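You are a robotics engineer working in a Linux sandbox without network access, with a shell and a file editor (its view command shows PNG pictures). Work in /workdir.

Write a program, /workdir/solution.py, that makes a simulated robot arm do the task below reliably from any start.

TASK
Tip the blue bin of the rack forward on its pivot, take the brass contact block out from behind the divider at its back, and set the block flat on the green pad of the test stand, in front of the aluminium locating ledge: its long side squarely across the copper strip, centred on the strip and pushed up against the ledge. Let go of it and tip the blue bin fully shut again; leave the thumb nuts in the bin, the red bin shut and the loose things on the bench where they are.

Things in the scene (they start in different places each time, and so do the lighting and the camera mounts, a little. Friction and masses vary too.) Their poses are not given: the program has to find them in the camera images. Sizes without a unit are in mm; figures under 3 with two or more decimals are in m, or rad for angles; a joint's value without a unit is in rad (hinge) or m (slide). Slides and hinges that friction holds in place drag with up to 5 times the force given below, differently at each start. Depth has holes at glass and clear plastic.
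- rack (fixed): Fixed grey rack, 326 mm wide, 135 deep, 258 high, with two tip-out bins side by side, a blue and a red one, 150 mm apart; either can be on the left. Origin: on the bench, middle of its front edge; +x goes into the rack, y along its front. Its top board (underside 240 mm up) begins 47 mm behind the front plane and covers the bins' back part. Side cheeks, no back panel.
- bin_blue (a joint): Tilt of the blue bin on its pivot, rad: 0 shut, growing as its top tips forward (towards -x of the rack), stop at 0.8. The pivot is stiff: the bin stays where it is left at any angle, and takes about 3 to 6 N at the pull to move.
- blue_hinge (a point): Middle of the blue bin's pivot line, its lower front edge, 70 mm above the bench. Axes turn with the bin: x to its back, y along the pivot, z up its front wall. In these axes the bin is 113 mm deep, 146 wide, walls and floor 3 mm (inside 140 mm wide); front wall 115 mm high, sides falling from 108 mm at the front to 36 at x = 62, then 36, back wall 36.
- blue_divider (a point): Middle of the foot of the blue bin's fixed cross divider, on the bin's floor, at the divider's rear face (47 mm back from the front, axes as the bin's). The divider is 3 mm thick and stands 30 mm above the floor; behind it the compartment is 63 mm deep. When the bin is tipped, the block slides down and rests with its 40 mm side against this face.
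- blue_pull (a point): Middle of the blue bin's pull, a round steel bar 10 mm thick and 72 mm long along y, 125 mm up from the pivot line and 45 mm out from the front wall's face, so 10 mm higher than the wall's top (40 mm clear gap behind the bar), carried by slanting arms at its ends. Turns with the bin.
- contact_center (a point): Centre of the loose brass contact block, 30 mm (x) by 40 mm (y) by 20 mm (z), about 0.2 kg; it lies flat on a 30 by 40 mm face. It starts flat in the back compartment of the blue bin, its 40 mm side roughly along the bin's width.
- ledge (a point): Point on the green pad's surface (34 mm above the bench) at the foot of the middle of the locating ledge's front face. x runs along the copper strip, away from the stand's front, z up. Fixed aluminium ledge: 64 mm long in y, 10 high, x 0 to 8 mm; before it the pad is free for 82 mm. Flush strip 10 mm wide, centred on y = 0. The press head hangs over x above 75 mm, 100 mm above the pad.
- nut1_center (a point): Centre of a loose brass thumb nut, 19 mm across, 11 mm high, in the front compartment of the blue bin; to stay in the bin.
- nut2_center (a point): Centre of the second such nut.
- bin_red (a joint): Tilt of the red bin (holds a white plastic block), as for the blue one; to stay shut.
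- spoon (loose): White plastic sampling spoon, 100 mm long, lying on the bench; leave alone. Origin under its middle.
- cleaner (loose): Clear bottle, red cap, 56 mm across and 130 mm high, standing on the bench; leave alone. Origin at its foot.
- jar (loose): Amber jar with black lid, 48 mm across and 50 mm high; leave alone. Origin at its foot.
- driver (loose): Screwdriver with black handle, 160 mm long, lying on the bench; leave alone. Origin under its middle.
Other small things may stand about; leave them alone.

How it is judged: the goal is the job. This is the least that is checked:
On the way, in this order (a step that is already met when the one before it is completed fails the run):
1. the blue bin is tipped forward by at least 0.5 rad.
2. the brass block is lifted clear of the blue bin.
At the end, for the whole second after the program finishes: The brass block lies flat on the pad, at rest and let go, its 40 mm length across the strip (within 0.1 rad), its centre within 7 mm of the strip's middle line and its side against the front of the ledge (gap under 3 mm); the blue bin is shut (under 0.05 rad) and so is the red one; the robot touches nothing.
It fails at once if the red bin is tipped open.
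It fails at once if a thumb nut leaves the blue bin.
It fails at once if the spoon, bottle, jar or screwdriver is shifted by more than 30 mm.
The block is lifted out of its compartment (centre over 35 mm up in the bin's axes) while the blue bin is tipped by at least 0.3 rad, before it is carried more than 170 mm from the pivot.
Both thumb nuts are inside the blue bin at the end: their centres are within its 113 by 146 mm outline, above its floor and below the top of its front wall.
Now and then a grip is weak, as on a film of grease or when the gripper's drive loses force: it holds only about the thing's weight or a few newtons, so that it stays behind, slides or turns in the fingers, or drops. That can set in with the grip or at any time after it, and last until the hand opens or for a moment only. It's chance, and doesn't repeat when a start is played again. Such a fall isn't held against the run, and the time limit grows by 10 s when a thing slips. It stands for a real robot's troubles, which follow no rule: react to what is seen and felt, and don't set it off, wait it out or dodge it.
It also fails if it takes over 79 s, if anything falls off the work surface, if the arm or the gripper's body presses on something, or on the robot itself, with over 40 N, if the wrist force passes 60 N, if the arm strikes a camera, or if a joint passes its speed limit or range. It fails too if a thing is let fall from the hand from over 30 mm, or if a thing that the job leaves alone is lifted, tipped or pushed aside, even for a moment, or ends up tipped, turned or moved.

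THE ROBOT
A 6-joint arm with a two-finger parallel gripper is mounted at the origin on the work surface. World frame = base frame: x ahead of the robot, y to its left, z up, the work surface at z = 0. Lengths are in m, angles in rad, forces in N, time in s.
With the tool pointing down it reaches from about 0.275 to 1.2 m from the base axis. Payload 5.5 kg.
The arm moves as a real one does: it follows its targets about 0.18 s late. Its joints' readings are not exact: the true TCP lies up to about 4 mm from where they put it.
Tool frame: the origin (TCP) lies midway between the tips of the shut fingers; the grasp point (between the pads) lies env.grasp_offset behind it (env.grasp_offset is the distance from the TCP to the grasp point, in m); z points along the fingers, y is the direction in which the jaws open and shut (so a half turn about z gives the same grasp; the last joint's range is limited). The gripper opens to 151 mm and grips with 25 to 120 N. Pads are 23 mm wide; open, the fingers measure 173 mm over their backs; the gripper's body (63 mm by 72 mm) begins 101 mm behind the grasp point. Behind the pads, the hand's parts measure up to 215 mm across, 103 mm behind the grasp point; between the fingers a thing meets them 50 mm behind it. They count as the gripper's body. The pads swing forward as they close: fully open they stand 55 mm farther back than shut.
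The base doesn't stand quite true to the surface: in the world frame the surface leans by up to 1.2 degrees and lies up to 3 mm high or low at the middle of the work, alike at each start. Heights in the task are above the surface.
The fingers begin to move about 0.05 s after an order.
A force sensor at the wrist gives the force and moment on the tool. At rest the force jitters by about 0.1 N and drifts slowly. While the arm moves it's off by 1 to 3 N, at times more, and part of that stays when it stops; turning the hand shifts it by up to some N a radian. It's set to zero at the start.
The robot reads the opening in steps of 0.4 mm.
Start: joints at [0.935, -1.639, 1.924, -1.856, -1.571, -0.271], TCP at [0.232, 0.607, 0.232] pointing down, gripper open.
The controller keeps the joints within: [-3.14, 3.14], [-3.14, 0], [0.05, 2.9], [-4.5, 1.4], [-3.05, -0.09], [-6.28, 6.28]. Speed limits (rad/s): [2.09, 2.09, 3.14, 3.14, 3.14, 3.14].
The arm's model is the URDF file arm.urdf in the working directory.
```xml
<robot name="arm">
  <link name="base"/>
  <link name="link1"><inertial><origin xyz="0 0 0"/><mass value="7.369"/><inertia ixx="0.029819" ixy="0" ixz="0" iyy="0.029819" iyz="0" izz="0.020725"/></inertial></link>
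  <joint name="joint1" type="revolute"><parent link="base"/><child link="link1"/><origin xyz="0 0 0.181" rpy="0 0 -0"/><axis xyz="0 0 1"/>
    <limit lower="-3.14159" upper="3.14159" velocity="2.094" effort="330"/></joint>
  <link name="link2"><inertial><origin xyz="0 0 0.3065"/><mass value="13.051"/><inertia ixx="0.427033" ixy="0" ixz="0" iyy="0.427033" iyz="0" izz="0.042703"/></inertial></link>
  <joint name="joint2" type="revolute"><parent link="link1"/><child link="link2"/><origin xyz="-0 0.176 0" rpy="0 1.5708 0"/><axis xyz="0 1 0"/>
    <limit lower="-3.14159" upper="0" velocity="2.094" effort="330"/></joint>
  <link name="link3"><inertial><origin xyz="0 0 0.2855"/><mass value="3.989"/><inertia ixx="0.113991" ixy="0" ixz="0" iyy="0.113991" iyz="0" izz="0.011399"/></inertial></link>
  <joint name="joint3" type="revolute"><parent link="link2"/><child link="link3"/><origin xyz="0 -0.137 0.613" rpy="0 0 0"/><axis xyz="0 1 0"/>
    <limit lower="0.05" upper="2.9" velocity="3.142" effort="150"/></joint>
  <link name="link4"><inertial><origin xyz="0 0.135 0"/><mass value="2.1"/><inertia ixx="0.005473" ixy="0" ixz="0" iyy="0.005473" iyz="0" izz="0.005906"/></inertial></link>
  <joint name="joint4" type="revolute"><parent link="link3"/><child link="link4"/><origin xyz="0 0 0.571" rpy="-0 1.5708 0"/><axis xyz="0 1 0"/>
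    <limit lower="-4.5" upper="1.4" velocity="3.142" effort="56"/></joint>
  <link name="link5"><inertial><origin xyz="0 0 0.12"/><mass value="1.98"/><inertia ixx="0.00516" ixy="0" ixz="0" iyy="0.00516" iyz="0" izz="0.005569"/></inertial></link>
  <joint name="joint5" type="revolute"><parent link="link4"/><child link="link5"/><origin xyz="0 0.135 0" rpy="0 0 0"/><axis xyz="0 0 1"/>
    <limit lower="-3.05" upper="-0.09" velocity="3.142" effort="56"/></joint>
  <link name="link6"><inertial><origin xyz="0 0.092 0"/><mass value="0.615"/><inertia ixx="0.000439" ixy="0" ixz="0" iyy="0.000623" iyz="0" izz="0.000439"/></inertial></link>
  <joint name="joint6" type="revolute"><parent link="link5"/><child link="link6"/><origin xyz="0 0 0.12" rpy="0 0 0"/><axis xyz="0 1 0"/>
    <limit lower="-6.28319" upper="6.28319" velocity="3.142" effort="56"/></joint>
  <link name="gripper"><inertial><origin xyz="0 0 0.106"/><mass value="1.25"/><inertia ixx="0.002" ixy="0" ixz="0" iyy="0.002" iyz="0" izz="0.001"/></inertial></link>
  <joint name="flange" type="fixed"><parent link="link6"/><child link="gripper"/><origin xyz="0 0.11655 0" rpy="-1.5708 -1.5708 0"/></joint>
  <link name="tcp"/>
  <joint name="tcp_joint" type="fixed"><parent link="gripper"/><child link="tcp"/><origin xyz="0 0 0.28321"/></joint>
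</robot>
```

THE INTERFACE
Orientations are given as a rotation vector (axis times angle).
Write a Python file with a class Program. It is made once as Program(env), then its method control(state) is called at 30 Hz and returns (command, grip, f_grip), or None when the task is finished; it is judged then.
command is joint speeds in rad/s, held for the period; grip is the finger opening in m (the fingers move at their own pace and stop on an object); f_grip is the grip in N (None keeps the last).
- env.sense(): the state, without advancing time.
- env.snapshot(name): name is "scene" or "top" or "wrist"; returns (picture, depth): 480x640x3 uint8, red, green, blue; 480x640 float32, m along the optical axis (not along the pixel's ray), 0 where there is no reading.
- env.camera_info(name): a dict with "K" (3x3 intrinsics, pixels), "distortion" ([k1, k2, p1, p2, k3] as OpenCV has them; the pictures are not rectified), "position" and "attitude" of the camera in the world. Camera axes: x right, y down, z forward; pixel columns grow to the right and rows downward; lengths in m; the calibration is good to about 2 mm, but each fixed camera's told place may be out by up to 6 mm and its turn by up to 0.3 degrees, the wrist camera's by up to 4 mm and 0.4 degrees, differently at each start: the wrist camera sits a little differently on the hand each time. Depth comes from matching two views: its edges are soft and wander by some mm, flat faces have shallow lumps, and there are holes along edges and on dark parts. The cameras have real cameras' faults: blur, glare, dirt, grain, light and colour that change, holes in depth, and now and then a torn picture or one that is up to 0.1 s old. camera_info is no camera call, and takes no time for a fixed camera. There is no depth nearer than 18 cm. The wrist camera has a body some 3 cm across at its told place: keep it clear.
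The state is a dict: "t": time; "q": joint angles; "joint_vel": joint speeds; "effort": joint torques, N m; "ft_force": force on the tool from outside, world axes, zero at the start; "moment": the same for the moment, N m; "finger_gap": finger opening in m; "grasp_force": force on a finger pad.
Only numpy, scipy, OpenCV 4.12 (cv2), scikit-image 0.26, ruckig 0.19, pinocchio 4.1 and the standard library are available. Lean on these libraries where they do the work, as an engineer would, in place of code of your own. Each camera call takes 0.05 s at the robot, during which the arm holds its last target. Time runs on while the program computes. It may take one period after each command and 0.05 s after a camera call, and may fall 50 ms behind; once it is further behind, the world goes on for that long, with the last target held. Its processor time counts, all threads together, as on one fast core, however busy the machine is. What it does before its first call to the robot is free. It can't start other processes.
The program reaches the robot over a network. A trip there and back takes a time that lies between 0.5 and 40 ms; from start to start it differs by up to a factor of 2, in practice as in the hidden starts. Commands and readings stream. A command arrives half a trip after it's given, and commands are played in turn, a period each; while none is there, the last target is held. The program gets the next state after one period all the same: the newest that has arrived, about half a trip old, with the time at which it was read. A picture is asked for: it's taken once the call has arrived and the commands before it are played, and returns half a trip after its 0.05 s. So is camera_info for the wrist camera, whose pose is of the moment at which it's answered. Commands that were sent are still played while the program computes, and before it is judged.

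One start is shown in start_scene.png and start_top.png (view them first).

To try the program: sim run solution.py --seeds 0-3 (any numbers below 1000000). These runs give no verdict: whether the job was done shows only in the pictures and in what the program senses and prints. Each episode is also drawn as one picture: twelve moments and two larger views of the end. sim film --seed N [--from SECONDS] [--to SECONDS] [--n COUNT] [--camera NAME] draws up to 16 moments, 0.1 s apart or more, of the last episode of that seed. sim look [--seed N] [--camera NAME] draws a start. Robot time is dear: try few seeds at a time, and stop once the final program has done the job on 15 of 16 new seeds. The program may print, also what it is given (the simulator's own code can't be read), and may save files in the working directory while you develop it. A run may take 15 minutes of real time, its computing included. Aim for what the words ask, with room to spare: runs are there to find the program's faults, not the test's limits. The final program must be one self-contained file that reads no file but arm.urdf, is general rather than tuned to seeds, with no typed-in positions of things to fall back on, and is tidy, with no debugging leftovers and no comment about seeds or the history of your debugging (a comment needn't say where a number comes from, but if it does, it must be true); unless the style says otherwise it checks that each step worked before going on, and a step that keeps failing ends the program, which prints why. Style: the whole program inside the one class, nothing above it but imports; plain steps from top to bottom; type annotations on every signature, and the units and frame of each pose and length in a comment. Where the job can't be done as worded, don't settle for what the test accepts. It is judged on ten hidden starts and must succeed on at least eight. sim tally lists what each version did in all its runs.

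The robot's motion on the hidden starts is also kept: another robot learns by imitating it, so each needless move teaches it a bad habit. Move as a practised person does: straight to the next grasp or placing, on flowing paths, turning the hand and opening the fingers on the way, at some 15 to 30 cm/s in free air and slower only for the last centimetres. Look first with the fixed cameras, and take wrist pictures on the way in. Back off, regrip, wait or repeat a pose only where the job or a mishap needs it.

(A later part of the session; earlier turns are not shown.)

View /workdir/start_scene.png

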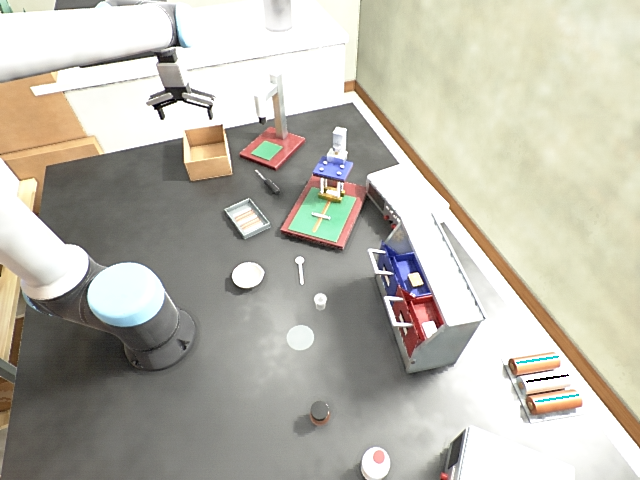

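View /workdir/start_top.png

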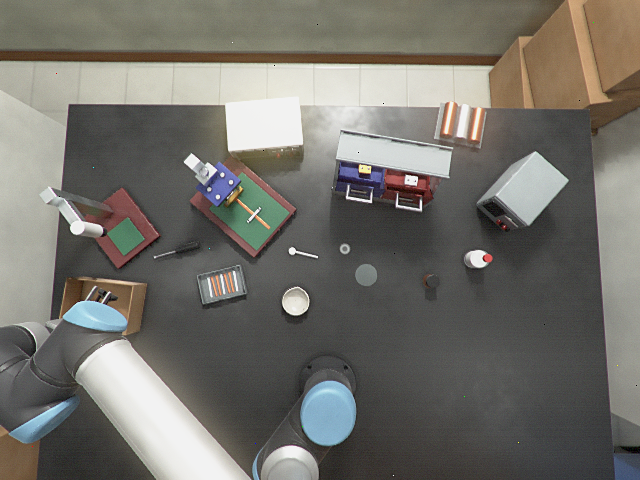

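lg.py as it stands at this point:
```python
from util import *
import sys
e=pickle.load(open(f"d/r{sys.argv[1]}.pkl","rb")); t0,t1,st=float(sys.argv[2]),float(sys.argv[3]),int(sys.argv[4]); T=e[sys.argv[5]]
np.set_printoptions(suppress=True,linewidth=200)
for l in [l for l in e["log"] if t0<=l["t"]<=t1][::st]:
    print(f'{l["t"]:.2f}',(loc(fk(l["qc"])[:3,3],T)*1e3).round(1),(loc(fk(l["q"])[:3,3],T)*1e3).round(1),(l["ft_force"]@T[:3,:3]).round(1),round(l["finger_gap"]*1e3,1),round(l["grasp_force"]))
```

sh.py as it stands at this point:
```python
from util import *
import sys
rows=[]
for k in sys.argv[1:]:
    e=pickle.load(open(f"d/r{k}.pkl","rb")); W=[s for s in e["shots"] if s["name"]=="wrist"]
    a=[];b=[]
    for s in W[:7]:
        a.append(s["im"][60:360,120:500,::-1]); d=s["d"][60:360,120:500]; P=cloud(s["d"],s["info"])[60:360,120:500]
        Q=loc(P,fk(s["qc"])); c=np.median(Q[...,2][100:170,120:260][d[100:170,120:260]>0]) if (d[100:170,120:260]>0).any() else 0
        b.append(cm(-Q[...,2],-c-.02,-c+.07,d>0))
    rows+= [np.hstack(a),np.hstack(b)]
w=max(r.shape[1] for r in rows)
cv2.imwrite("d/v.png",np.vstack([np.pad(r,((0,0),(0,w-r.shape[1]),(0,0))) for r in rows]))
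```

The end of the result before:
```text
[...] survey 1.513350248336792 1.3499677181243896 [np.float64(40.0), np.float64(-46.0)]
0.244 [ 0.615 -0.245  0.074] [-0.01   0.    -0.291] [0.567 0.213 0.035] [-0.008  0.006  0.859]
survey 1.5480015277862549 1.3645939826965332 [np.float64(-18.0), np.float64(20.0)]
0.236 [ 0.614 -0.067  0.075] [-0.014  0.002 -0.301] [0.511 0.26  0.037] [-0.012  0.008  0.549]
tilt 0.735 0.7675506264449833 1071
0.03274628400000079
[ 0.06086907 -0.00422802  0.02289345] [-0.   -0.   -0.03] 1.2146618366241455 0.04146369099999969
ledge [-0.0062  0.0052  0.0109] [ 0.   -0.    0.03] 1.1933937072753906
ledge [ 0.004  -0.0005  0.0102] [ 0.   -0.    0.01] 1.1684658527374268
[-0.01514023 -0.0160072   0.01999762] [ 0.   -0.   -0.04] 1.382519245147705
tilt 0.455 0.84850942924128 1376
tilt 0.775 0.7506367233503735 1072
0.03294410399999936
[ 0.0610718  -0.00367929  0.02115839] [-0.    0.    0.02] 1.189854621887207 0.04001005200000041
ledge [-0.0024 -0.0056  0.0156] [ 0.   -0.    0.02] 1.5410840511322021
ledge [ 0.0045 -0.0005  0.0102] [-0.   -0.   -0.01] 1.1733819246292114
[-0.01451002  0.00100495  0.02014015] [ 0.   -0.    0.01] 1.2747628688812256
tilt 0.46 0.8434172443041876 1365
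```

```bash
cd /workdir; cat solution.py wrap.txt > dev.py; sim run dev.py --seeds 0-5
```

```text
seed 0: ran (26.57 s, 0.41 s of it while the program computed)
  peaks (forces smoothed over 0.04 s; joint_speed as a share of its limit): {'wrist_N': 25.84, 'joint_speed': 0.45}
  printed:
    survey 1.5381600856781006 1.3647871017456055 [np.float64(-38.0), np.float64(36.0)]
    fingers 444 [ 0.0007 -0.0013  0.    ] 0.02
    rack [-0.0042 -0.0007  0.0019] [0.    0.    0.017] 0.819626168224299
    tilt 0.765 0.7700034368700128 1087
    block [ 0.0609 -0.0038  0.0112] [ 0.   -0.   -0.02] 1.111748218536377
    gap 0.037572 51.086496180352775
    ledge [0.0065 0.005  0.0088] [ 0.  0. -0.] 1.2340819835662842
    seat [-0.0141  0.      0.0054]
    placed [-0.015   0.002   0.0199] [ 0.  0. -0.] 1.3546377420425415
    shut at [-0.0811 -0.      0.0264]
    tilt 0.12 0.8250709105676324 1138
    shut at [-0.0109 -0.     -0.0025]
    tilt 0.06999999999999999 0.8140749386069119 1124
    shut at [-0.0072 -0.     -0.0017]
    tilt 0.05000000000000001 0.8027642407704653 1112
    Stopped: the blue bin does not shut
    saved 2
seed 1: ran (27.24 s, 0.4 s of it while the program computed)
  peaks (forces smoothed over 0.04 s; joint_speed as a share of its limit): {'wrist_N': 22.33, 'joint_speed': 0.52}
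  printed:
    survey 1.5445964336395264 1.3179523944854736 [np.float64(46.0), np.float64(-31.0)]
    fingers 579 [0.0003 0.0022 0.    ] 0.0193
    rack [ 0.0038 -0.0104  0.0078] [0.   0.   0.01] 0.8374291115311909
    tilt 0.775 0.7507462649202455 1099
    block [ 0.061  -0.0031  0.0109] [-0.    0.    0.01] 1.1578539609909058
    gap 0.037572 51.305908031573864
    ledge [ 0.0119 -0.0091  0.0133] [ 0.   -0.   -0.01] 1.5262176990509033
    seat [-0.0148  0.      0.0054]
    placed [-0.015   0.0015  0.02  ] [ 0.   -0.   -0.01] 1.2776944637298584
    shut at [-0.081  -0.      0.0259]
    tilt 0.11 0.8210343532470396 1089
    shut at [-0.0114 -0.     -0.0026]
    tilt 0.075 0.8100291149205675 1052
    shut at [-0.0077 -0.     -0.0018]
    tilt 0.06999999999999999 0.7995041200360432 1004
    Stopped: the blue bin does not shut
    saved 4
seed 2: ran (27.91 s, 0.42 s of it while the program computed)
  peaks (forces smoothed over 0.04 s; joint_speed as a share of its limit): {'wrist_N': 16.13, 'joint_speed': 0.54}
  printed:
    survey 1.5212385654449463 1.405083417892456 [np.float64(34.0), np.float64(-38.0)]
    fingers 545 [ 0.0008 -0.0014  0.    ] 0.0182
    rack [-0.0069 -0.0079 -0.0012] [0.    0.    0.016] 0.8069533394327539
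    tilt 0.76 0.7539075744222306 1113
    block [ 0.061  -0.0004  0.0127] [-0.    0.    0.04] 1.2546665668487549
    gap 0.037572 51.84744410733401
    ledge [0.0059 0.0041 0.0073] [-0.   -0.    0.03] 1.5240838527679443
    seat [-0.0138  0.      0.0053]
    placed [-0.0145  0.0015  0.0194] [-0.    0.   -0.02] 1.388814926147461
    shut at [-0.0825 -0.      0.0274]
    tilt 0.12 0.8079544919519801 1136
    shut at [-0.0107 -0.     -0.0025]
    tilt 0.07999999999999999 0.7895423048202741 1122
    shut at [-0.0067 -0.     -0.0016]
    tilt 0.075 0.7913133923705952 1120
    Stopped: the blue bin does not shut
    saved 5
seed 3: ran (26.68 s, 0.41 s of it while the program computed)
  peaks (forces smoothed over 0.04 s; joint_speed as a share of its limit): {'wrist_N': 12.84, 'joint_speed': 0.51}
  printed:
    survey 1.5349884033203125 1.333505392074585 [np.float64(27.0), np.float64(-35.0)]
    fingers 535 [-0.002  -0.0005  0.    ] 0.019
    rack [-0.0029  0.0021  0.0011] [0.   0.   0.01] 0.814658803706824
    tilt 0.755 0.7463348696505684 916
    block [0.0619 0.0079 0.0125] [ 0.   -0.   -0.05] 1.1516468524932861
    gap 0.0372 52.107121519366046
    ledge [0.0159 0.0056 0.0111] [-0.   -0.    0.01] 1.5369542837142944
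    seat [-0.013   0.      0.0053]
    placed [-0.0151  0.0015  0.0196] [-0.   -0.    0.06] 1.3328131437301636
    shut at [-0.0827 -0.      0.0276]
    tilt 0.105 0.816134805939052 894
    shut at [ 0.0009 -0.     -0.0005]
    tilt 0.015000000000000003 0.7867910372759764 930
    Done: the block is against the ledge and the blue bin is shut.
    saved 3
seed 4: ran (13.75 s, 0.38 s of it while the program computed)
  peaks (forces smoothed over 0.04 s; joint_speed as a share of its limit): {'wrist_N': 18.08, 'joint_speed': 0.32}
  printed:
    survey 1.5034641027450562 1.4089781045913696 [np.float64(36.0), np.float64(-43.0)]
    fingers 597 [-0.0021 -0.0006  0.    ] 0.0192
    rack [0.0046 0.0024 0.0013] [0.    0.    0.011] 0.8205861329521087
    tilt 0.745 0.7482158452362467 1025
    block [0.0636 0.0134 0.0123] [ 0.  -0.   0.1] 1.139150619506836
    gap 0.037572 49.694098234176636
    Stopped: lost
    saved 6
seed 5: ran (26.66 s, 0.32 s of it while the program computed)
  peaks (forces smoothed over 0.04 s; joint_speed as a share of its limit): {'wrist_N': 23.2, 'joint_speed': 0.38}
  printed:
    survey 1.5175871849060059 1.4125243425369263 [np.float64(-39.0), np.float64(56.0)]
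    fingers 387 [-0.0043 -0.0021  0.    ] 0.0197
    rack [ 0.0033 -0.0013 -0.0001] [0.    0.    0.009] 0.8446866485013624
    tilt 0.735 0.7685133529410806 1046
    block [0.0622 0.0102 0.0124] [-0.    0.   -0.02] 1.1724495887756348
    gap 0.037944 50.93359855306289
    ledge [0.0149 0.0029 0.007 ] [-0.   -0.    0.04] 1.529979944229126
    seat [-0.0136  0.      0.0046]
    placed [-0.0145  0.002   0.0198] [-0.  0.  0.] 1.302717685699463
    shut at [-0.0815 -0.      0.0264]
    tilt 0.11 0.8182814824507565 1050
    shut at [-0.0114 -0.     -0.0026]
    tilt 0.06999999999999999 0.8026497625375901 991
    shut at [-0.0073 -0.     -0.0017]
    tilt 0.045000000000000005 0.8133296715495892 987
    Stopped: the blue bin does not shut
    saved 7
seed 0 drawn, picture: /workdir/pics/film_22_0.png
seed 1 drawn, picture: /workdir/pics/film_22_1.png
seed 2 drawn, picture: /workdir/pics/film_22_2.png
seed 3 drawn, picture: /workdir/pics/film_22_3.png
seed 4 drawn, picture: /workdir/pics/film_22_4.png
seed 5 drawn, picture: /workdir/pics/film_22_5.png
6 run
```

```bash
cd /workdir; python3 lg.py 6 9.0 13 2 hinge; python3 lg.py 3 18.5 26 3 hinge;  python3 lg.py 2 12.5 17 2 ledge; python3 sh.py 6 3
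```

View /workdir/pics/film_22_4.png

View /workdir/d/v.png

```text
9.01 [-4.6  6.2 96.5] [-19.8   1.9 111. ] [-1.1  1.3 -0.4] 53.9 0
9.07 [ 3.1  8.3 89.4] [-14.2   3.3 105.9] [-1.   1.4  0.2] 53.9 0
9.14 [10.7 10.3 82.5] [-7.6  5.  99.9] [-0.1  1.   0.3] 53.9 0
9.21 [17.5 12.  76.1] [-0.5  6.9 93.4] [-0.5  1.9 -0.1] 53.9 0
9.28 [23.  13.1 70.8] [ 6.6  8.8 86.7] [ 0.6  1.4 -0.7] 53.9 0
9.34 [27.1 13.5 66.6] [13.2 10.4 80.4] [ 0.1  1.8 -0.6] 53.9 0
9.41 [30.4 13.6 63.1] [18.9 11.7 74.8] [-0.1  2.4 -1.1] 53.9 0
9.47 [33.6 13.6 59.6] [23.7 12.5 70. ] [ 0.3  2.2 -0.6] 53.9 0
9.54 [36.8 13.6 56.2] [27.8 13.  65.8] [-0.9  1.6  0.1] 53.9 0
9.61 [39.7 13.6 53. ] [31.7 13.2 62.4] [0.1 1.3 1.8] 53.9 1
9.68 [42.1 13.6 50.4] [35.  13.3 58.9] [-0.1  1.6  2.8] 53.9 1
9.74 [43.4 13.6 49. ] [38.  13.4 55.7] [-0.1  1.3  3. ] 53.9 1
9.81 [43.9 13.6 48.5] [40.5 13.4 53.1] [0.3 1.4 3. ] 53.9 1
9.88 [44.  13.6 48.4] [42.2 13.4 51.3] [-0.4  1.4  3.4] 53.9 2
9.94 [44.  13.6 48.4] [43.2 13.4 50.3] [-0.3  1.6  3.6] 53.9 2
10.01 [44.  13.6 48.4] [43.8 13.4 49.6] [-0.2  1.5  3.8] 53.9 2
10.07 [44.  13.6 48.4] [44.  13.6 49.2] [0.2 2.9 0.5] 47.6 1
10.14 [44.  13.6 48.4] [44.2 13.6 49.1] [-11.    3.6  11.7] 39.1 48
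10.21 [44.  13.6 48.4] [44.2 13.6 49.1] [-12.5   3.3  12.5] 39.1 48
10.28 [44.  13.6 48.4] [44.2 13.6 49.1] [-13.    3.5  12.6] 39.1 48
10.34 [43.9 13.6 48.4] [44.2 13.6 49. ] [-4.9  2.2  3. ] 37.6 59
10.41 [43.7 13.6 48.7] [44.1 13.6 48.7] [ 1.1  1.7 -0.2] 39.8 11
10.47 [42.6 13.6 50. ] [44.  13.5 48.8] [ 0.9  1.5 -0.4] 39.8 6
10.54 [40.7 13.6 52.3] [43.6 13.5 49.2] [ 0.9  1.2 -0.6] 39.8 5
10.61 [38.  13.6 55.6] [42.7 13.5 50.2] [ 0.9  1.2 -0.9] 39.8 5
10.68 [35.  13.6 59.1] [41.  13.5 52. ] [ 0.5  1.1 -1. ] 39.8 4
10.74 [32.  13.7 62.7] [38.8 13.5 54.6] [-0.   0.7 -1.8] 39.8 4
10.81 [28.9 13.7 66.4] [36.2 13.6 57.6] [ 0.1  1.4 -1.7] 39.8 3
10.88 [25.  13.7 70.9] [33.4 13.6 61. ] [-0.2  1.4 -1.6] 39.4 5
10.94 [19.5 13.7 77. ] [30.2 13.6 64.8] [ 0.2  1.9 -1.2] 27.2 0
11.01 [19.5 13.7 77. ] [26.5 13.6 69.1] [-1.1  1.9 -0.3] 9.7 0
11.07 [19.5 13.7 77. ] [23.4 13.7 72.8] [-1.2  2.   0. ] 0.0 0
11.14 [19.5 13.7 77. ] [21.6 13.7 75. ] [-0.6  1.7 -0.4] 0.0 0
11.21 [19.5 13.7 77. ] [20.6 13.7 76.1] [-0.8  1.6 -0.8] 0.0 0
11.28 [19.5 13.7 77. ] [20.  13.7 76.6] [-0.7  1.6 -0.5] 0.0 0
11.34 [19.5 13.7 77. ] [19.8 13.7 76.8] [-0.8  1.6 -0.9] 0.0 0
11.46 [19.5 13.7 77. ] [19.6 13.7 77. ] [-0.5  1.7 -0.9] -0.0 0
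11.53 [19.5 13.7 77. ] [19.5 13.7 77. ] [-0.5  1.7 -1. ] -0.0 0
11.59 [19.5 13.7 77. ] [19.5 13.7 77. ] [-0.7  1.7 -0.8] -0.0 0
11.66 [19.5 13.7 77. ] [19.5 13.7 77. ] [-0.5  1.8 -0.9] -0.0 0
11.72 [19.5 13.7 77. ] [19.5 13.7 77. ] [-0.4  1.7 -1. ] 0.0 0
11.79 [19.5 13.7 77. ] [19.5 13.7 77. ] [-0.6  1.6 -0.9] -0.0 0
11.86 [19.5 13.7 77. ] [19.5 13.7 77. ] [-0.5  1.8 -0.8] -0.0 0
11.93 [19.5 13.7 77. ] [19.5 13.7 77. ] [-0.6  1.7 -0.7] -0.0 0
11.99 [19.5 13.7 77. ] [19.5 13.7 77. ] [-0.5  1.6 -0.9] -0.0 0
12.06 [19.5 13.7 77. ] [19.5 13.7 77. ] [-0.6  1.7 -1.1] -0.0 0
12.12 [19.5 13.7 77. ] [19.5 13.7 77. ] [-0.6  1.8 -1. ] -0.0 0
12.19 [19.5 13.7 77. ] [19.5 13.7 77. ] [-0.7  1.6 -1. ] -0.0 0
12.26 [19.5 13.7 77. ] [19.5 13.7 77. ] [-0.5  1.9 -0.8] -0.0 0
12.32 [19.5 13.7 77. ] [19.5 13.7 77. ] [-0.5  1.6 -0.8] -0.0 0
12.39 [19.5 13.7 77. ] [19.5 13.7 77. ] [-0.5  1.7 -0.9] -0.0 0
18.52 [-152.5  223.6   74.3] [-144.5  263.4   63.9] [ 1.4 -0.6  1.1] -0.0 0
18.62 [-156.9  199.9   80.8] [-149.   239.7   70.4] [ 0.7 -0.  -0.1] -0.0 0
18.72 [-161.4  176.2   87.3] [-153.5  216.    76.9] [-0.1 -0.5 -0.7] -0.0 0
18.82 [-165.6  152.5   93.4] [-158.   192.3   83.4] [-0.1 -0.9 -0.1] 0.0 0
18.92 [-167.7  128.7   95.9] [-162.3  168.6   89.5] [ 0.3 -0.6  0.9] 0.0 0
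19.02 [-166.2  105.    92.2] [-165.3  145.1   93.4] [-0.6 -0.   1. ] -0.0 0
19.12 [-162.9   81.3   85.2] [-165.8  121.8   92.8] [-0.5 -0.6  1. ] 0.0 0
19.22 [-159.5   57.6   78. ] [-164.1   98.5   88.4] [-0.  -0.9  0.2] 0.0 0
19.32 [-156.    34.    70.8] [-161.2   75.    82. ] [ 0.7 -0.8 -0.3] 0.0 0
19.42 [-151.9   13.3   62.9] [-157.8   51.4   75.1] [-0.1 -1.7  0.4] 0.0 0
19.52 [-145.5    2.2   52.5] [-153.9   29.5   67.7] [ 0.3 -2.1  0.1] 0.0 0
19.62 [-137.     0.    40.3] [-148.7   13.1   58.9] [-0.4 -2.2  0.5] 0.0 0
19.72 [-129.8    0.    32.5] [-141.9    4.4   48.4] [-0.2 -1.4 -0.3] 0.0 0
19.82 [-125.5    0.    33.7] [-135.1    1.3   39.3] [ 0.8 -1.9 -0.8] 0.0 0
19.92 [-122.5    0.    39.7] [-129.8    0.6   35.6] [-0.4 -1.1 -0.9] 0.0 0
20.02 [-119.4    0.    46. ] [-125.7    0.4   37.6] [-0.1 -0.6 -0.4] 0.0 0
20.12 [-120.2    0.    50.1] [-122.4    0.2   42. ] [-11.5  -0.    1.6] 0.0 4
20.22 [-123.3    0.    50.1] [-121.2    0.2   46.5] [-0.1 -0.5 -2.6] -0.0 1
20.32 [-123.3    0.    50.1] [-122.3    0.2   48.6] [-0.7 -0.4 -2.1] -0.0 1
20.42 [-122.5    0.    50.7] [-122.9    0.1   49.5] [-0.4 -0.7 -1.6] -0.0 1
20.52 [-119.3    0.    53.4] [-122.8    0.1   50. ] [-2.1 -1.7 -2.9] 0.0 1
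20.62 [-114.3    0.    57.5] [-121.2    0.    51.6] [-11.1  -0.1   2.1] 0.0 4
20.72 [-109.    0.   62.] [-117.7   -0.    54.8] [-10.8  -0.9   2.3] 0.0 4
20.82 [-103.6    0.    66.5] [-113.    -0.1   58.9] [-8.8 -0.7  2.4] 0.0 3
20.92 [-98.2   0.   71. ] [-107.8   -0.1   63.2] [-7.5 -0.5  2.8] 0.0 3
21.02 [-92.8   0.   75.5] [-102.5   -0.1   67.7] [-7.2 -0.3  1.4] 0.0 3
21.12 [-87.5   0.   80. ] [-97.1  -0.1  72.2] [-6.  -0.4  2.1] 0.0 2
21.22 [-82.1   0.   84.5] [-91.7  -0.1  76.7] [-5.3 -0.2  1.9] 0.0 2
21.32 [-76.7   0.   89. ] [-86.3  -0.1  81.2] [-4.9 -0.5  1.3] 0.0 2
21.42 [-71.4   0.   93.4] [-80.9  -0.1  85.7] [-3.6 -1.   0.6] 0.0 2
21.52 [-66.8   0.   98.5] [-75.6  -0.   90. ] [-1.  -0.9 -2.9] 0.0 1
21.62 [-66.6   0.  106.6] [-70.9   0.1  94.7] [-0.7 -0.9 -3.5] 0.0 1
21.72 [-72.3  -0.  118.9] [-68.7   0.1 101.4] [ 0.1 -0.6 -2.5] -0.0 1
21.82 [-80.1  -0.  132.5] [-70.7   0.1 111.1] [ 1.2 -0.6 -0.8] -0.0 0
21.92 [-86.6  -0.  143.7] [-75.8  -0.2 123.6] [ 0.2 -0.3  0. ] 0.0 0
22.02 [-89.6  -0.  148.8] [-81.8  -0.3 135.3] [-0.4 -0.2  0.1] 0.0 0
22.12 [-90.   -0.  149.6] [-86.2  -0.3 143.5] [-0.2 -1.2  0.6] 0.0 0
22.22 [-90.   -0.  149.6] [-88.5  -0.2 147.4] [-0.3 -0.7  0.2] -0.0 0
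22.32 [-90.   -0.  149.6] [-89.4  -0.1 148.8] [ 0.1 -0.5  0.1] 0.0 0
22.42 [-90.   -0.  149.6] [-89.8  -0.1 149.3] [ 0.1 -0.7  0.2] 0.0 0
22.57 [-90.3  -0.  147.9] [-89.9  -0.  149.5] [ 0.4 -0.6  0.1] 0.0 0
22.68 [-90.8   0.  138.8] [-90.   -0.1 148.5] [ 0.2 -1.1  1.1] 0.0 0
22.77 [-88.9   0.  123.1] [-90.2  -0.2 142.9] [ 0.4 -0.1  1. ] 0.0 0
22.88 [-83.6  -0.  107.9] [-89.1  -0.3 131.8] [-0.4 -0.6  0.1] 0.0 0
22.98 [-77.3   0.   98.1] [-85.9  -0.2 118. ] [-0.3 -0.4 -0.3] 0.0 0
23.07 [-71.2   0.   96.7] [-81.1  -0.1 106.4] [-0.5 -0.  -1.6] 0.0 0
23.18 [-65.2   0.   99.6] [-75.6   0.1 100.3] [-0.2 -1.  -0.9] 0.0 0
23.27 [-60.1   0.  102. ] [-69.7   0.   99.5] [ 0.5 -0.5 -0.3] 0.0 0
23.38 [-57.5   0.  103.2] [-64.3  -0.1 100.8] [-2.4 -0.5  1.7] -0.0 1
23.48 [-56.6   0.  103.6] [-60.4  -0.1 102.2] [-2.6 -0.4  1.6] -0.0 1
23.57 [-55.8   0.  103.9] [-58.1  -0.1 103.1] [-2.9 -0.7  1.3] 0.0 1
23.68 [-55.1   0.  104.2] [-56.8  -0.1 103.6] [-3.1 -0.8  1.5] 0.0 1
23.77 [-54.4   0.  104.5] [-55.8  -0.1 103.9] [-3.  -1.   1.6] 0.0 1
23.88 [-53.6   0.  104.8] [-55.   -0.1 104.3] [-3.2 -0.8  1.5] 0.0 1
23.98 [-52.9   0.  105.1] [-54.4  -0.1 104.5] [-7.2 -1.   2.3] 0.0 3
24.07 [-54.4   0.  105.1] [-54.2  -0.1 104.6] [-12.5  -0.3   4.9] 0.0 5
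24.18 [-54.4   0.  105.1] [-54.4  -0.1 104.7] [-5.7 -1.4  0.4] 0.0 3
24.27 [-54.8   0.  104.9] [-54.6  -0.1 104.7] [-2.4 -2.1 -1.9] 0.0 1
24.38 [-57.5   0.  104.2] [-54.8  -0.  104.8] [ 0.7 -0.5  0. ] 0.0 0
24.48 [-63.3   0.  106.9] [-56.3  -0.  104.7] [ 0.6 -0.6 -0.2] 0.0 0
24.57 [-70.9  -0.  116.7] [-60.5   0.1 106. ] [ 0.2 -0.6 -0.5] 0.0 0
24.68 [-78.8  -0.  130.3] [-66.7   0.1 112. ] [ 1.3 -0.9 -0.7] 0.0 0
24.77 [-85.8  -0.  142.2] [-73.7  -0.1 122.4] [ 0.6 -0.8  0. ] 0.0 0
24.88 [-89.3  -0.  148.4] [-80.5  -0.2 133.9] [-0.1 -0.5  0.9] 0.0 0
24.98 [-90.   -0.  149.6] [-85.5  -0.3 142.6] [-0.4  0.   0.8] 0.0 0
25.07 [-90.    0.  149.6] [-88.2  -0.2 147.1] [ 0.  -0.5  0.3] 0.0 0
25.18 [-90.    0.  149.6] [-89.3  -0.1 148.7] [-0.  -0.4  0.1] -0.0 0
25.27 [-90.    0.  149.6] [-89.7  -0.1 149.3] [ 0.2 -0.5  0. ] 0.0 0
12.51 [-29.8  -5.3  56.5] [-41.4 -17.7  65.9] [ 2.3  0.4 -3.3] 37.6 51
12.57 [-29.5  -5.   56.2] [-36.4 -12.2  61.6] [ 2.4 -0.1 -2.9] 37.6 51
12.64 [-29.5  -5.   56.2] [-33.2  -8.8  58.9] [ 1.4 -0.3 -2.5] 37.6 51
12.71 [-29.5  -5.   56.2] [-31.5  -6.9  57.5] [ 0.9 -1.1 -2.4] 37.6 51
12.78 [-29.5  -5.   56.2] [-30.6  -5.9  56.7] [ 0.9 -0.8 -2.6] 37.6 51
12.84 [-29.5  -5.   56.2] [-30.1  -5.4  56.4] [ 0.7 -1.  -2.1] 37.6 51
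12.91 [-29.5  -5.   56.2] [-29.9  -5.1  56.2] [ 0.6 -1.2 -2.3] 37.6 51
13.03 [-29.5  -5.   56.2] [-29.7  -5.   56.1] [ 0.6 -1.2 -2.1] 37.6 51
13.10 [-29.3  -4.9  55.5] [-29.7  -4.9  56. ] [ 0.7 -1.2 -2.3] 37.6 51
13.17 [-28.7  -4.7  53.3] [-29.6  -4.9  55.8] [ 0.6 -1.1 -1.6] 37.6 51
13.23 [-27.6  -4.2  48.8] [-29.3  -4.8  55. ] [ 0.5 -1.2 -1.7] 37.6 51
13.30 [-26.   -3.6  42.7] [-28.7  -4.7  53. ] [ 0.5 -1.5 -1.8] 37.6 51
13.37 [-24.3  -2.9  36. ] [-27.7  -4.3  49.4] [ 0.5 -1.  -1.7] 37.6 51
13.43 [-22.5  -2.2  29.3] [-26.4  -3.8  44.5] [ 0.4 -0.6 -1.3] 37.6 51
13.50 [-20.8  -1.5  22.5] [-25.   -3.2  38.7] [ 0.5 -0.8 -2.1] 37.6 51
13.57 [-19.2  -0.9  16.3] [-23.4  -2.5  32.4] [ 0.5 -0.7 -2.3] 37.6 51
13.63 [-17.9  -0.4  11.4] [-21.8  -1.9  26. ] [ 0.4 -0.8 -2.6] 37.6 51
13.70 [-17.2  -0.1   8.4] [-20.3  -1.2  20. ] [ 0.7 -1.1 -2.7] 37.6 51
13.77 [-17.   -0.    7.1] [-19.2  -0.7  15.1] [ 0.6 -0.9 -2.2] 37.6 51
13.83 [-17.    0.    6.5] [-18.4  -0.3  11.4] [ 0.2 -0.9 -2.8] 37.6 51
13.90 [-17.    0.    5.9] [-17.9  -0.1   9. ] [ 0.4 -0.9 -2.4] 37.6 51
13.97 [-17.    0.    5.4] [-17.6   0.    7.5] [ 0.3 -0.8 -2. ] 37.6 51
14.03 [-17.    0.    4.9] [-17.4   0.1   6.5] [ 0.6 -0.8 -2.1] 37.6 51
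14.10 [-17.    0.    4.3] [-17.3   0.1   5.7] [ 0.6 -0.8 -1.8] 37.6 51
14.17 [-17.    0.    3.8] [-17.2   0.1   5.1] [ 0.7 -0.8 -2. ] 37.6 51
14.23 [-17.    0.    4.5] [-16.9  -0.1   4.8] [-0.8 -0.5  7.5] 37.6 52
14.30 [-17.    0.    5.4] [-16.6  -0.2   4.8] [-0.2 -0.4  6.3] 37.6 52
14.37 [-17.    0.    5.4] [-16.7  -0.1   5. ] [ 0.9 -1.   0.3] 37.6 51
14.43 [-17.    0.    5.4] [-17.  -0.   5.] [ 0.5 -1.3 -1.6] 37.6 51
14.50 [-16.9   0.    5.4] [-17.1   0.1   5.1] [ 0.6 -1.  -2. ] 37.6 51
14.57 [-16.8   0.    5.4] [-17.1   0.1   5.1] [ 0.5 -1.1 -1.9] 37.6 51
14.63 [-16.4   0.    5.4] [-17.1   0.1   5.1] [ 0.3 -1.2 -2.2] 37.6 51
14.70 [-15.9   0.    5.4] [-16.9   0.1   5.2] [ 0.5 -1.2 -2. ] 37.6 51
14.77 [-15.4   0.    5.4] [-16.6   0.1   5.2] [ 0.6 -1.1 -2.1] 37.6 51
14.83 [-14.9   0.    5.4] [-16.3   0.1   5.2] [ 0.3 -0.9 -2.3] 37.6 51
14.90 [-14.3   0.    5.4] [-15.8   0.1   5.2] [ 0.3 -1.1 -2.2] 37.6 51
14.97 [-13.8   0.    5.4] [-15.3   0.1   5.2] [ 0.4 -1.1 -2. ] 37.6 51
15.03 [-13.3   0.    5.4] [-14.8   0.1   5.2] [ 0.4 -1.2 -2.1] 37.6 51
15.10 [-12.7   0.    5.4] [-14.3   0.1   5.2] [ 0.1 -0.9 -1.6] 37.6 51
15.17 [-12.2   0.    5.4] [-14.1   0.1   5. ] [-6.6 -0.7  2.9] 37.6 52
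15.23 [-14.1   0.    5.4] [-14.    0.1   5. ] [-12.   -0.3   8.6] 37.6 52
15.30 [-14.1   0.    5.4] [-14.1   0.1   5. ] [-7.1 -0.9  3.6] 37.6 52
15.37 [-14.1   0.    5.4] [-14.2   0.1   5.1] [-3.3 -1.5 -0.3] 37.6 51
15.43 [-14.1   0.    5.4] [-14.2   0.1   5.1] [-1.  -1.1 -2.1] 39.1 24
15.50 [-14.1   0.    5.4] [-14.1   0.1   5.2] [ 0.5 -1.3  0.3] 49.1 0
15.57 [-14.1   0.    5.4] [-14.   -0.    5.4] [ 0.5 -1.1  0.1] 55.8 0
15.63 [-14.1   0.    5.4] [-14.   -0.    5.4] [ 0.5 -1.2 -0.1] 56.2 0
15.76 [-14.1   0.    5.4] [-14.1  -0.    5.4] [ 0.6 -1.2  0.2] 56.2 0
15.82 [-14.1   0.    6.4] [-14.1   0.    5.4] [ 0.5 -1.1 -0.2] 56.2 0
15.89 [-14.1   0.   10. ] [-14.2   0.    5.7] [ 0.5 -1.2 -0.4] 56.2 0
15.96 [-14.1  -0.   17.1] [-14.2   0.1   6.9] [ 0.7 -1.  -1. ] 56.2 0
16.02 [-14.5  -0.2  26.4] [-14.3   0.1  10.1] [ 0.4 -1.5 -1. ] 56.2 0
16.09 [-16.5  -1.2  35.7] [-14.4   0.   15.7] [ 1.4 -1.1 -0.7] 56.2 0
16.16 [-20.8  -3.2  43.5] [-14.9  -0.4  23.1] [ 1.4 -1.1 -0.3] 56.2 0
16.23 [-27.1  -6.3  49.8] [-16.6  -1.5  31.1] [ 2.  -1.5 -0.2] 56.2 0
16.29 [-34.4  -9.9  55.4] [-20.   -3.3  38.7] [ 1.5 -2.   0.1] 49.5 0
16.36 [-41.9 -13.5  61. ] [-25.1  -5.9  45.7] [ 1.4 -2.3  0.1] 39.1 0
16.43 [-49.3 -17.1  66.5] [-31.3  -8.8  52. ] [-0.2 -1.7  0.5] 28.3 0
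16.49 [-56.8 -20.8  72.1] [-38.1 -12.1  57.9] [ 0.9 -1.5  0.4] 17.9 0
16.56 [-64.3 -24.4  77.6] [-45.3 -15.6  63.7] [ 0.1 -1.7  0. ] 7.1 0
16.62 [-71.8 -28.   83.2] [-52.7 -19.1  69.3] [ 0.9 -1.8 -0.1] 0.0 0
16.69 [-79.2 -31.7  88.7] [-60.1 -22.7  74.9] [ 0.3 -0.9  0.5] 0.0 0
16.76 [-86.7 -35.3  94.3] [-67.5 -26.3  80.4] [ 0.6 -1.6  0.7] 0.0 0
16.82 [-94.2 -38.9  99.8] [-75.  -29.9  86. ] [ 1.3 -2.1  1.4] -0.0 0
16.89 [-101.7  -42.6  105.4] [-82.5 -33.5  91.5] [ 1.  -3.3  0.8] -0.0 0
16.96 [-109.1  -46.2  110.9] [-89.9 -37.1  97. ] [-0.1 -2.8  0.5] 0.0 0
```

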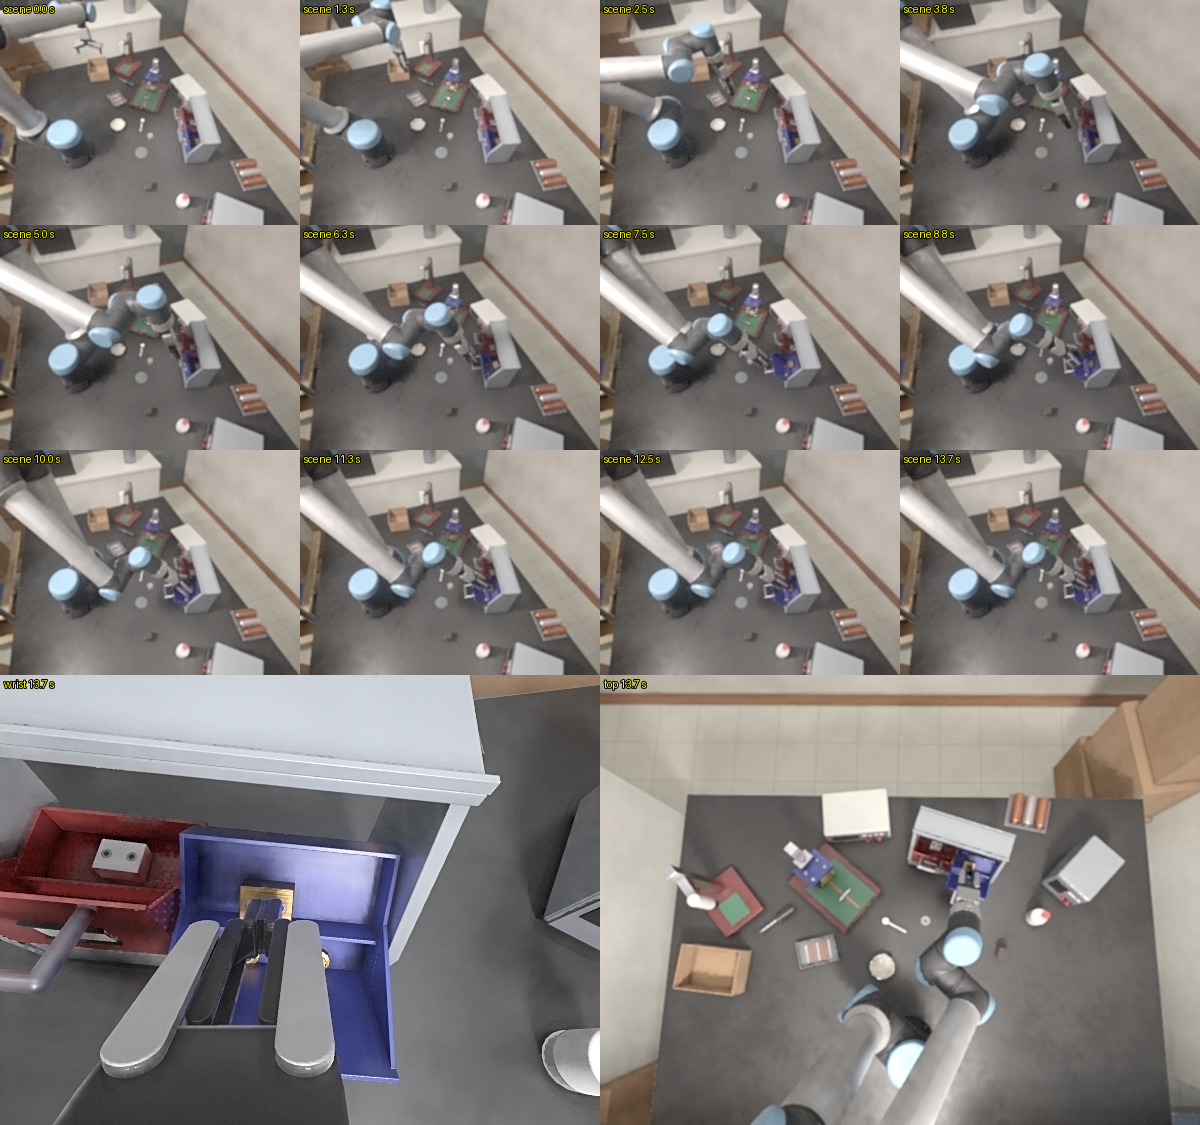

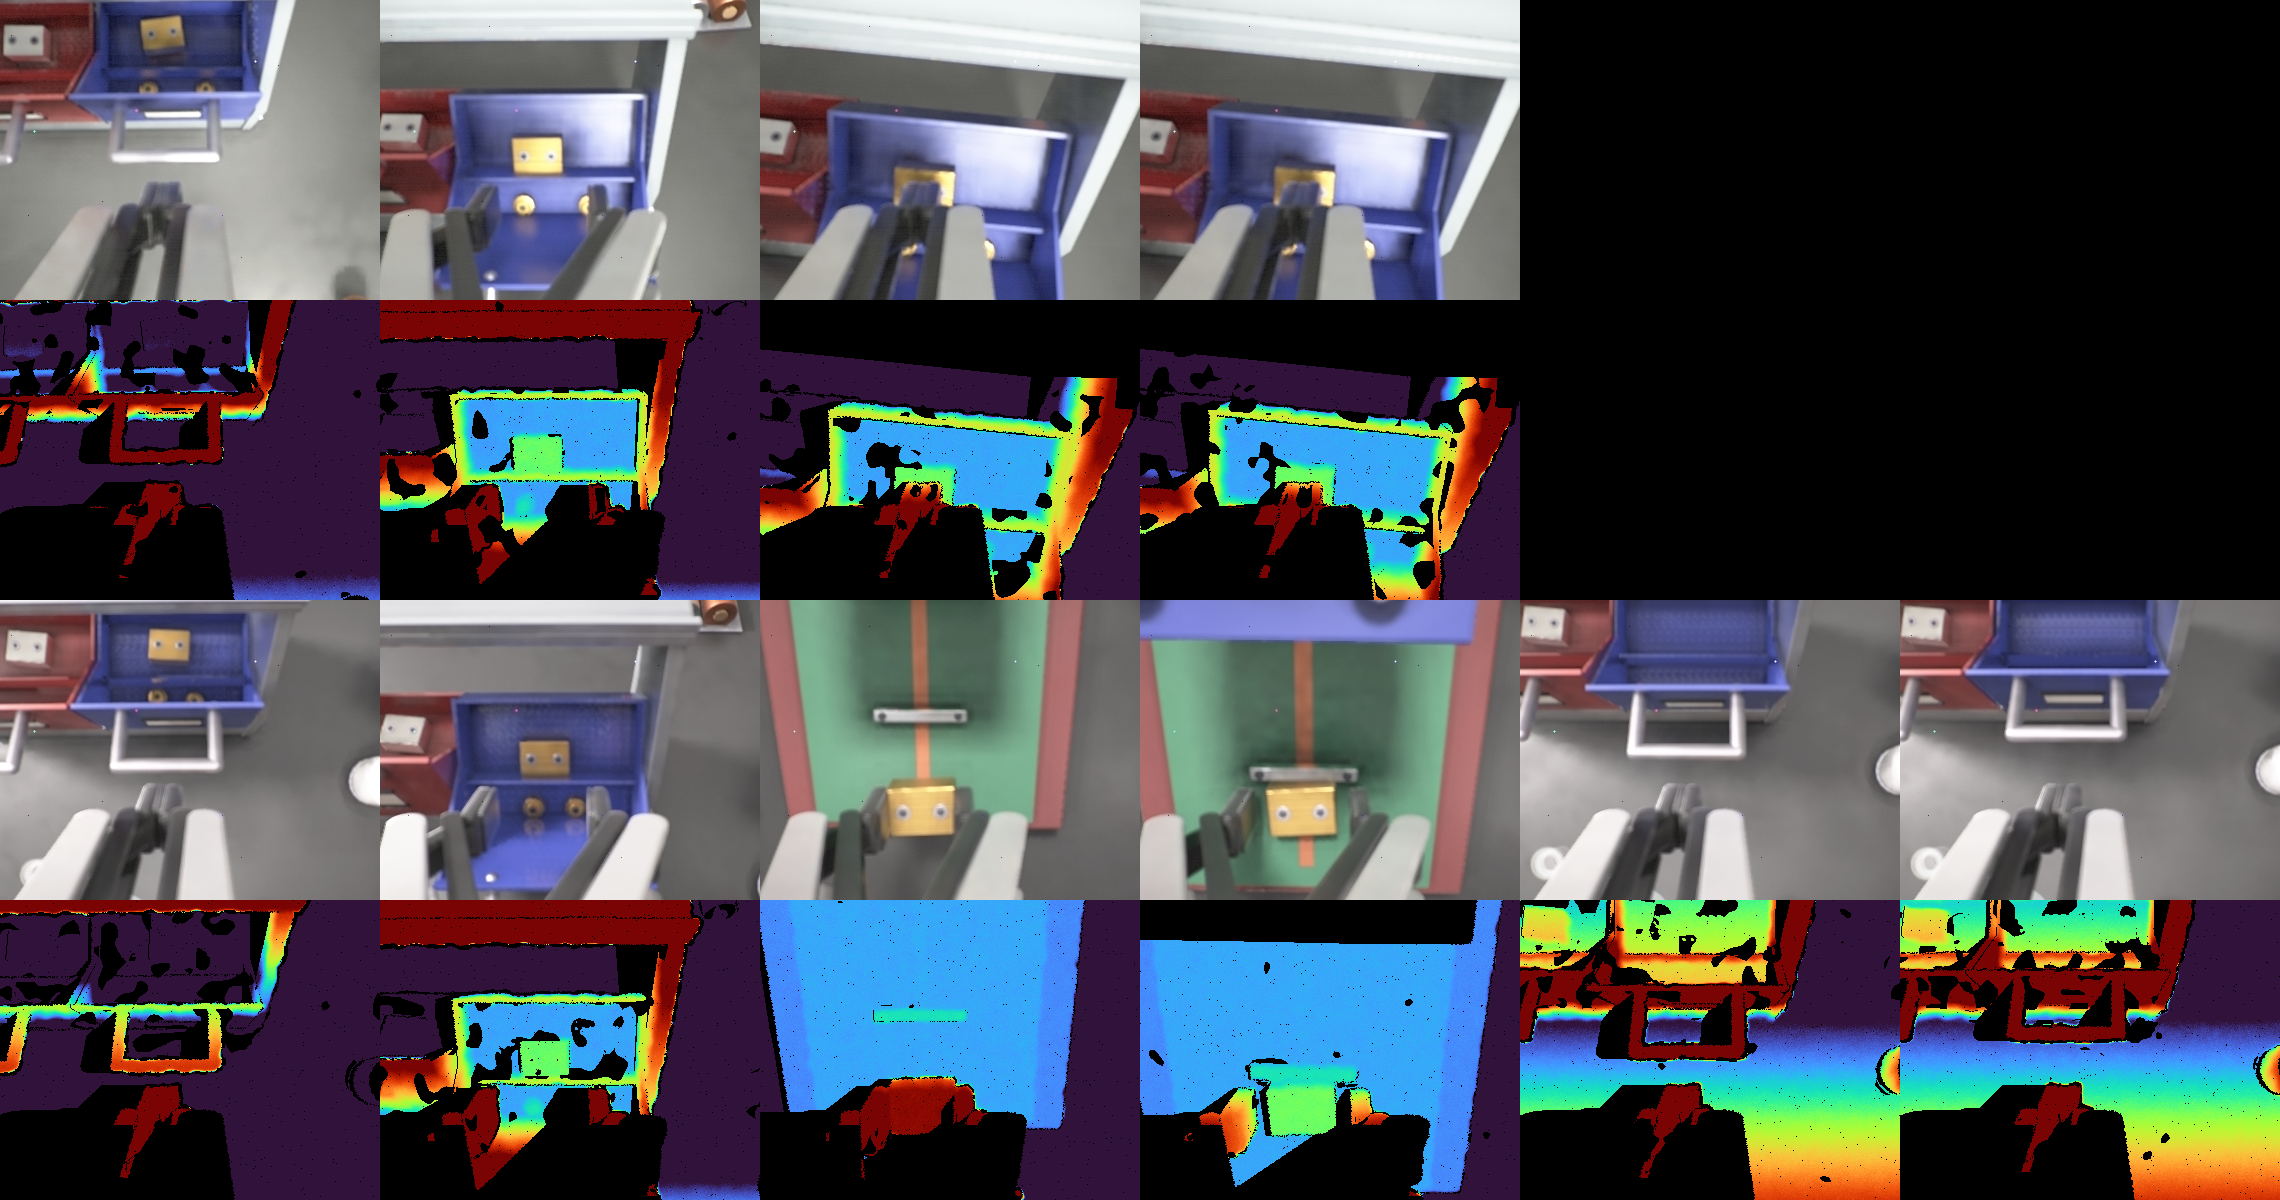

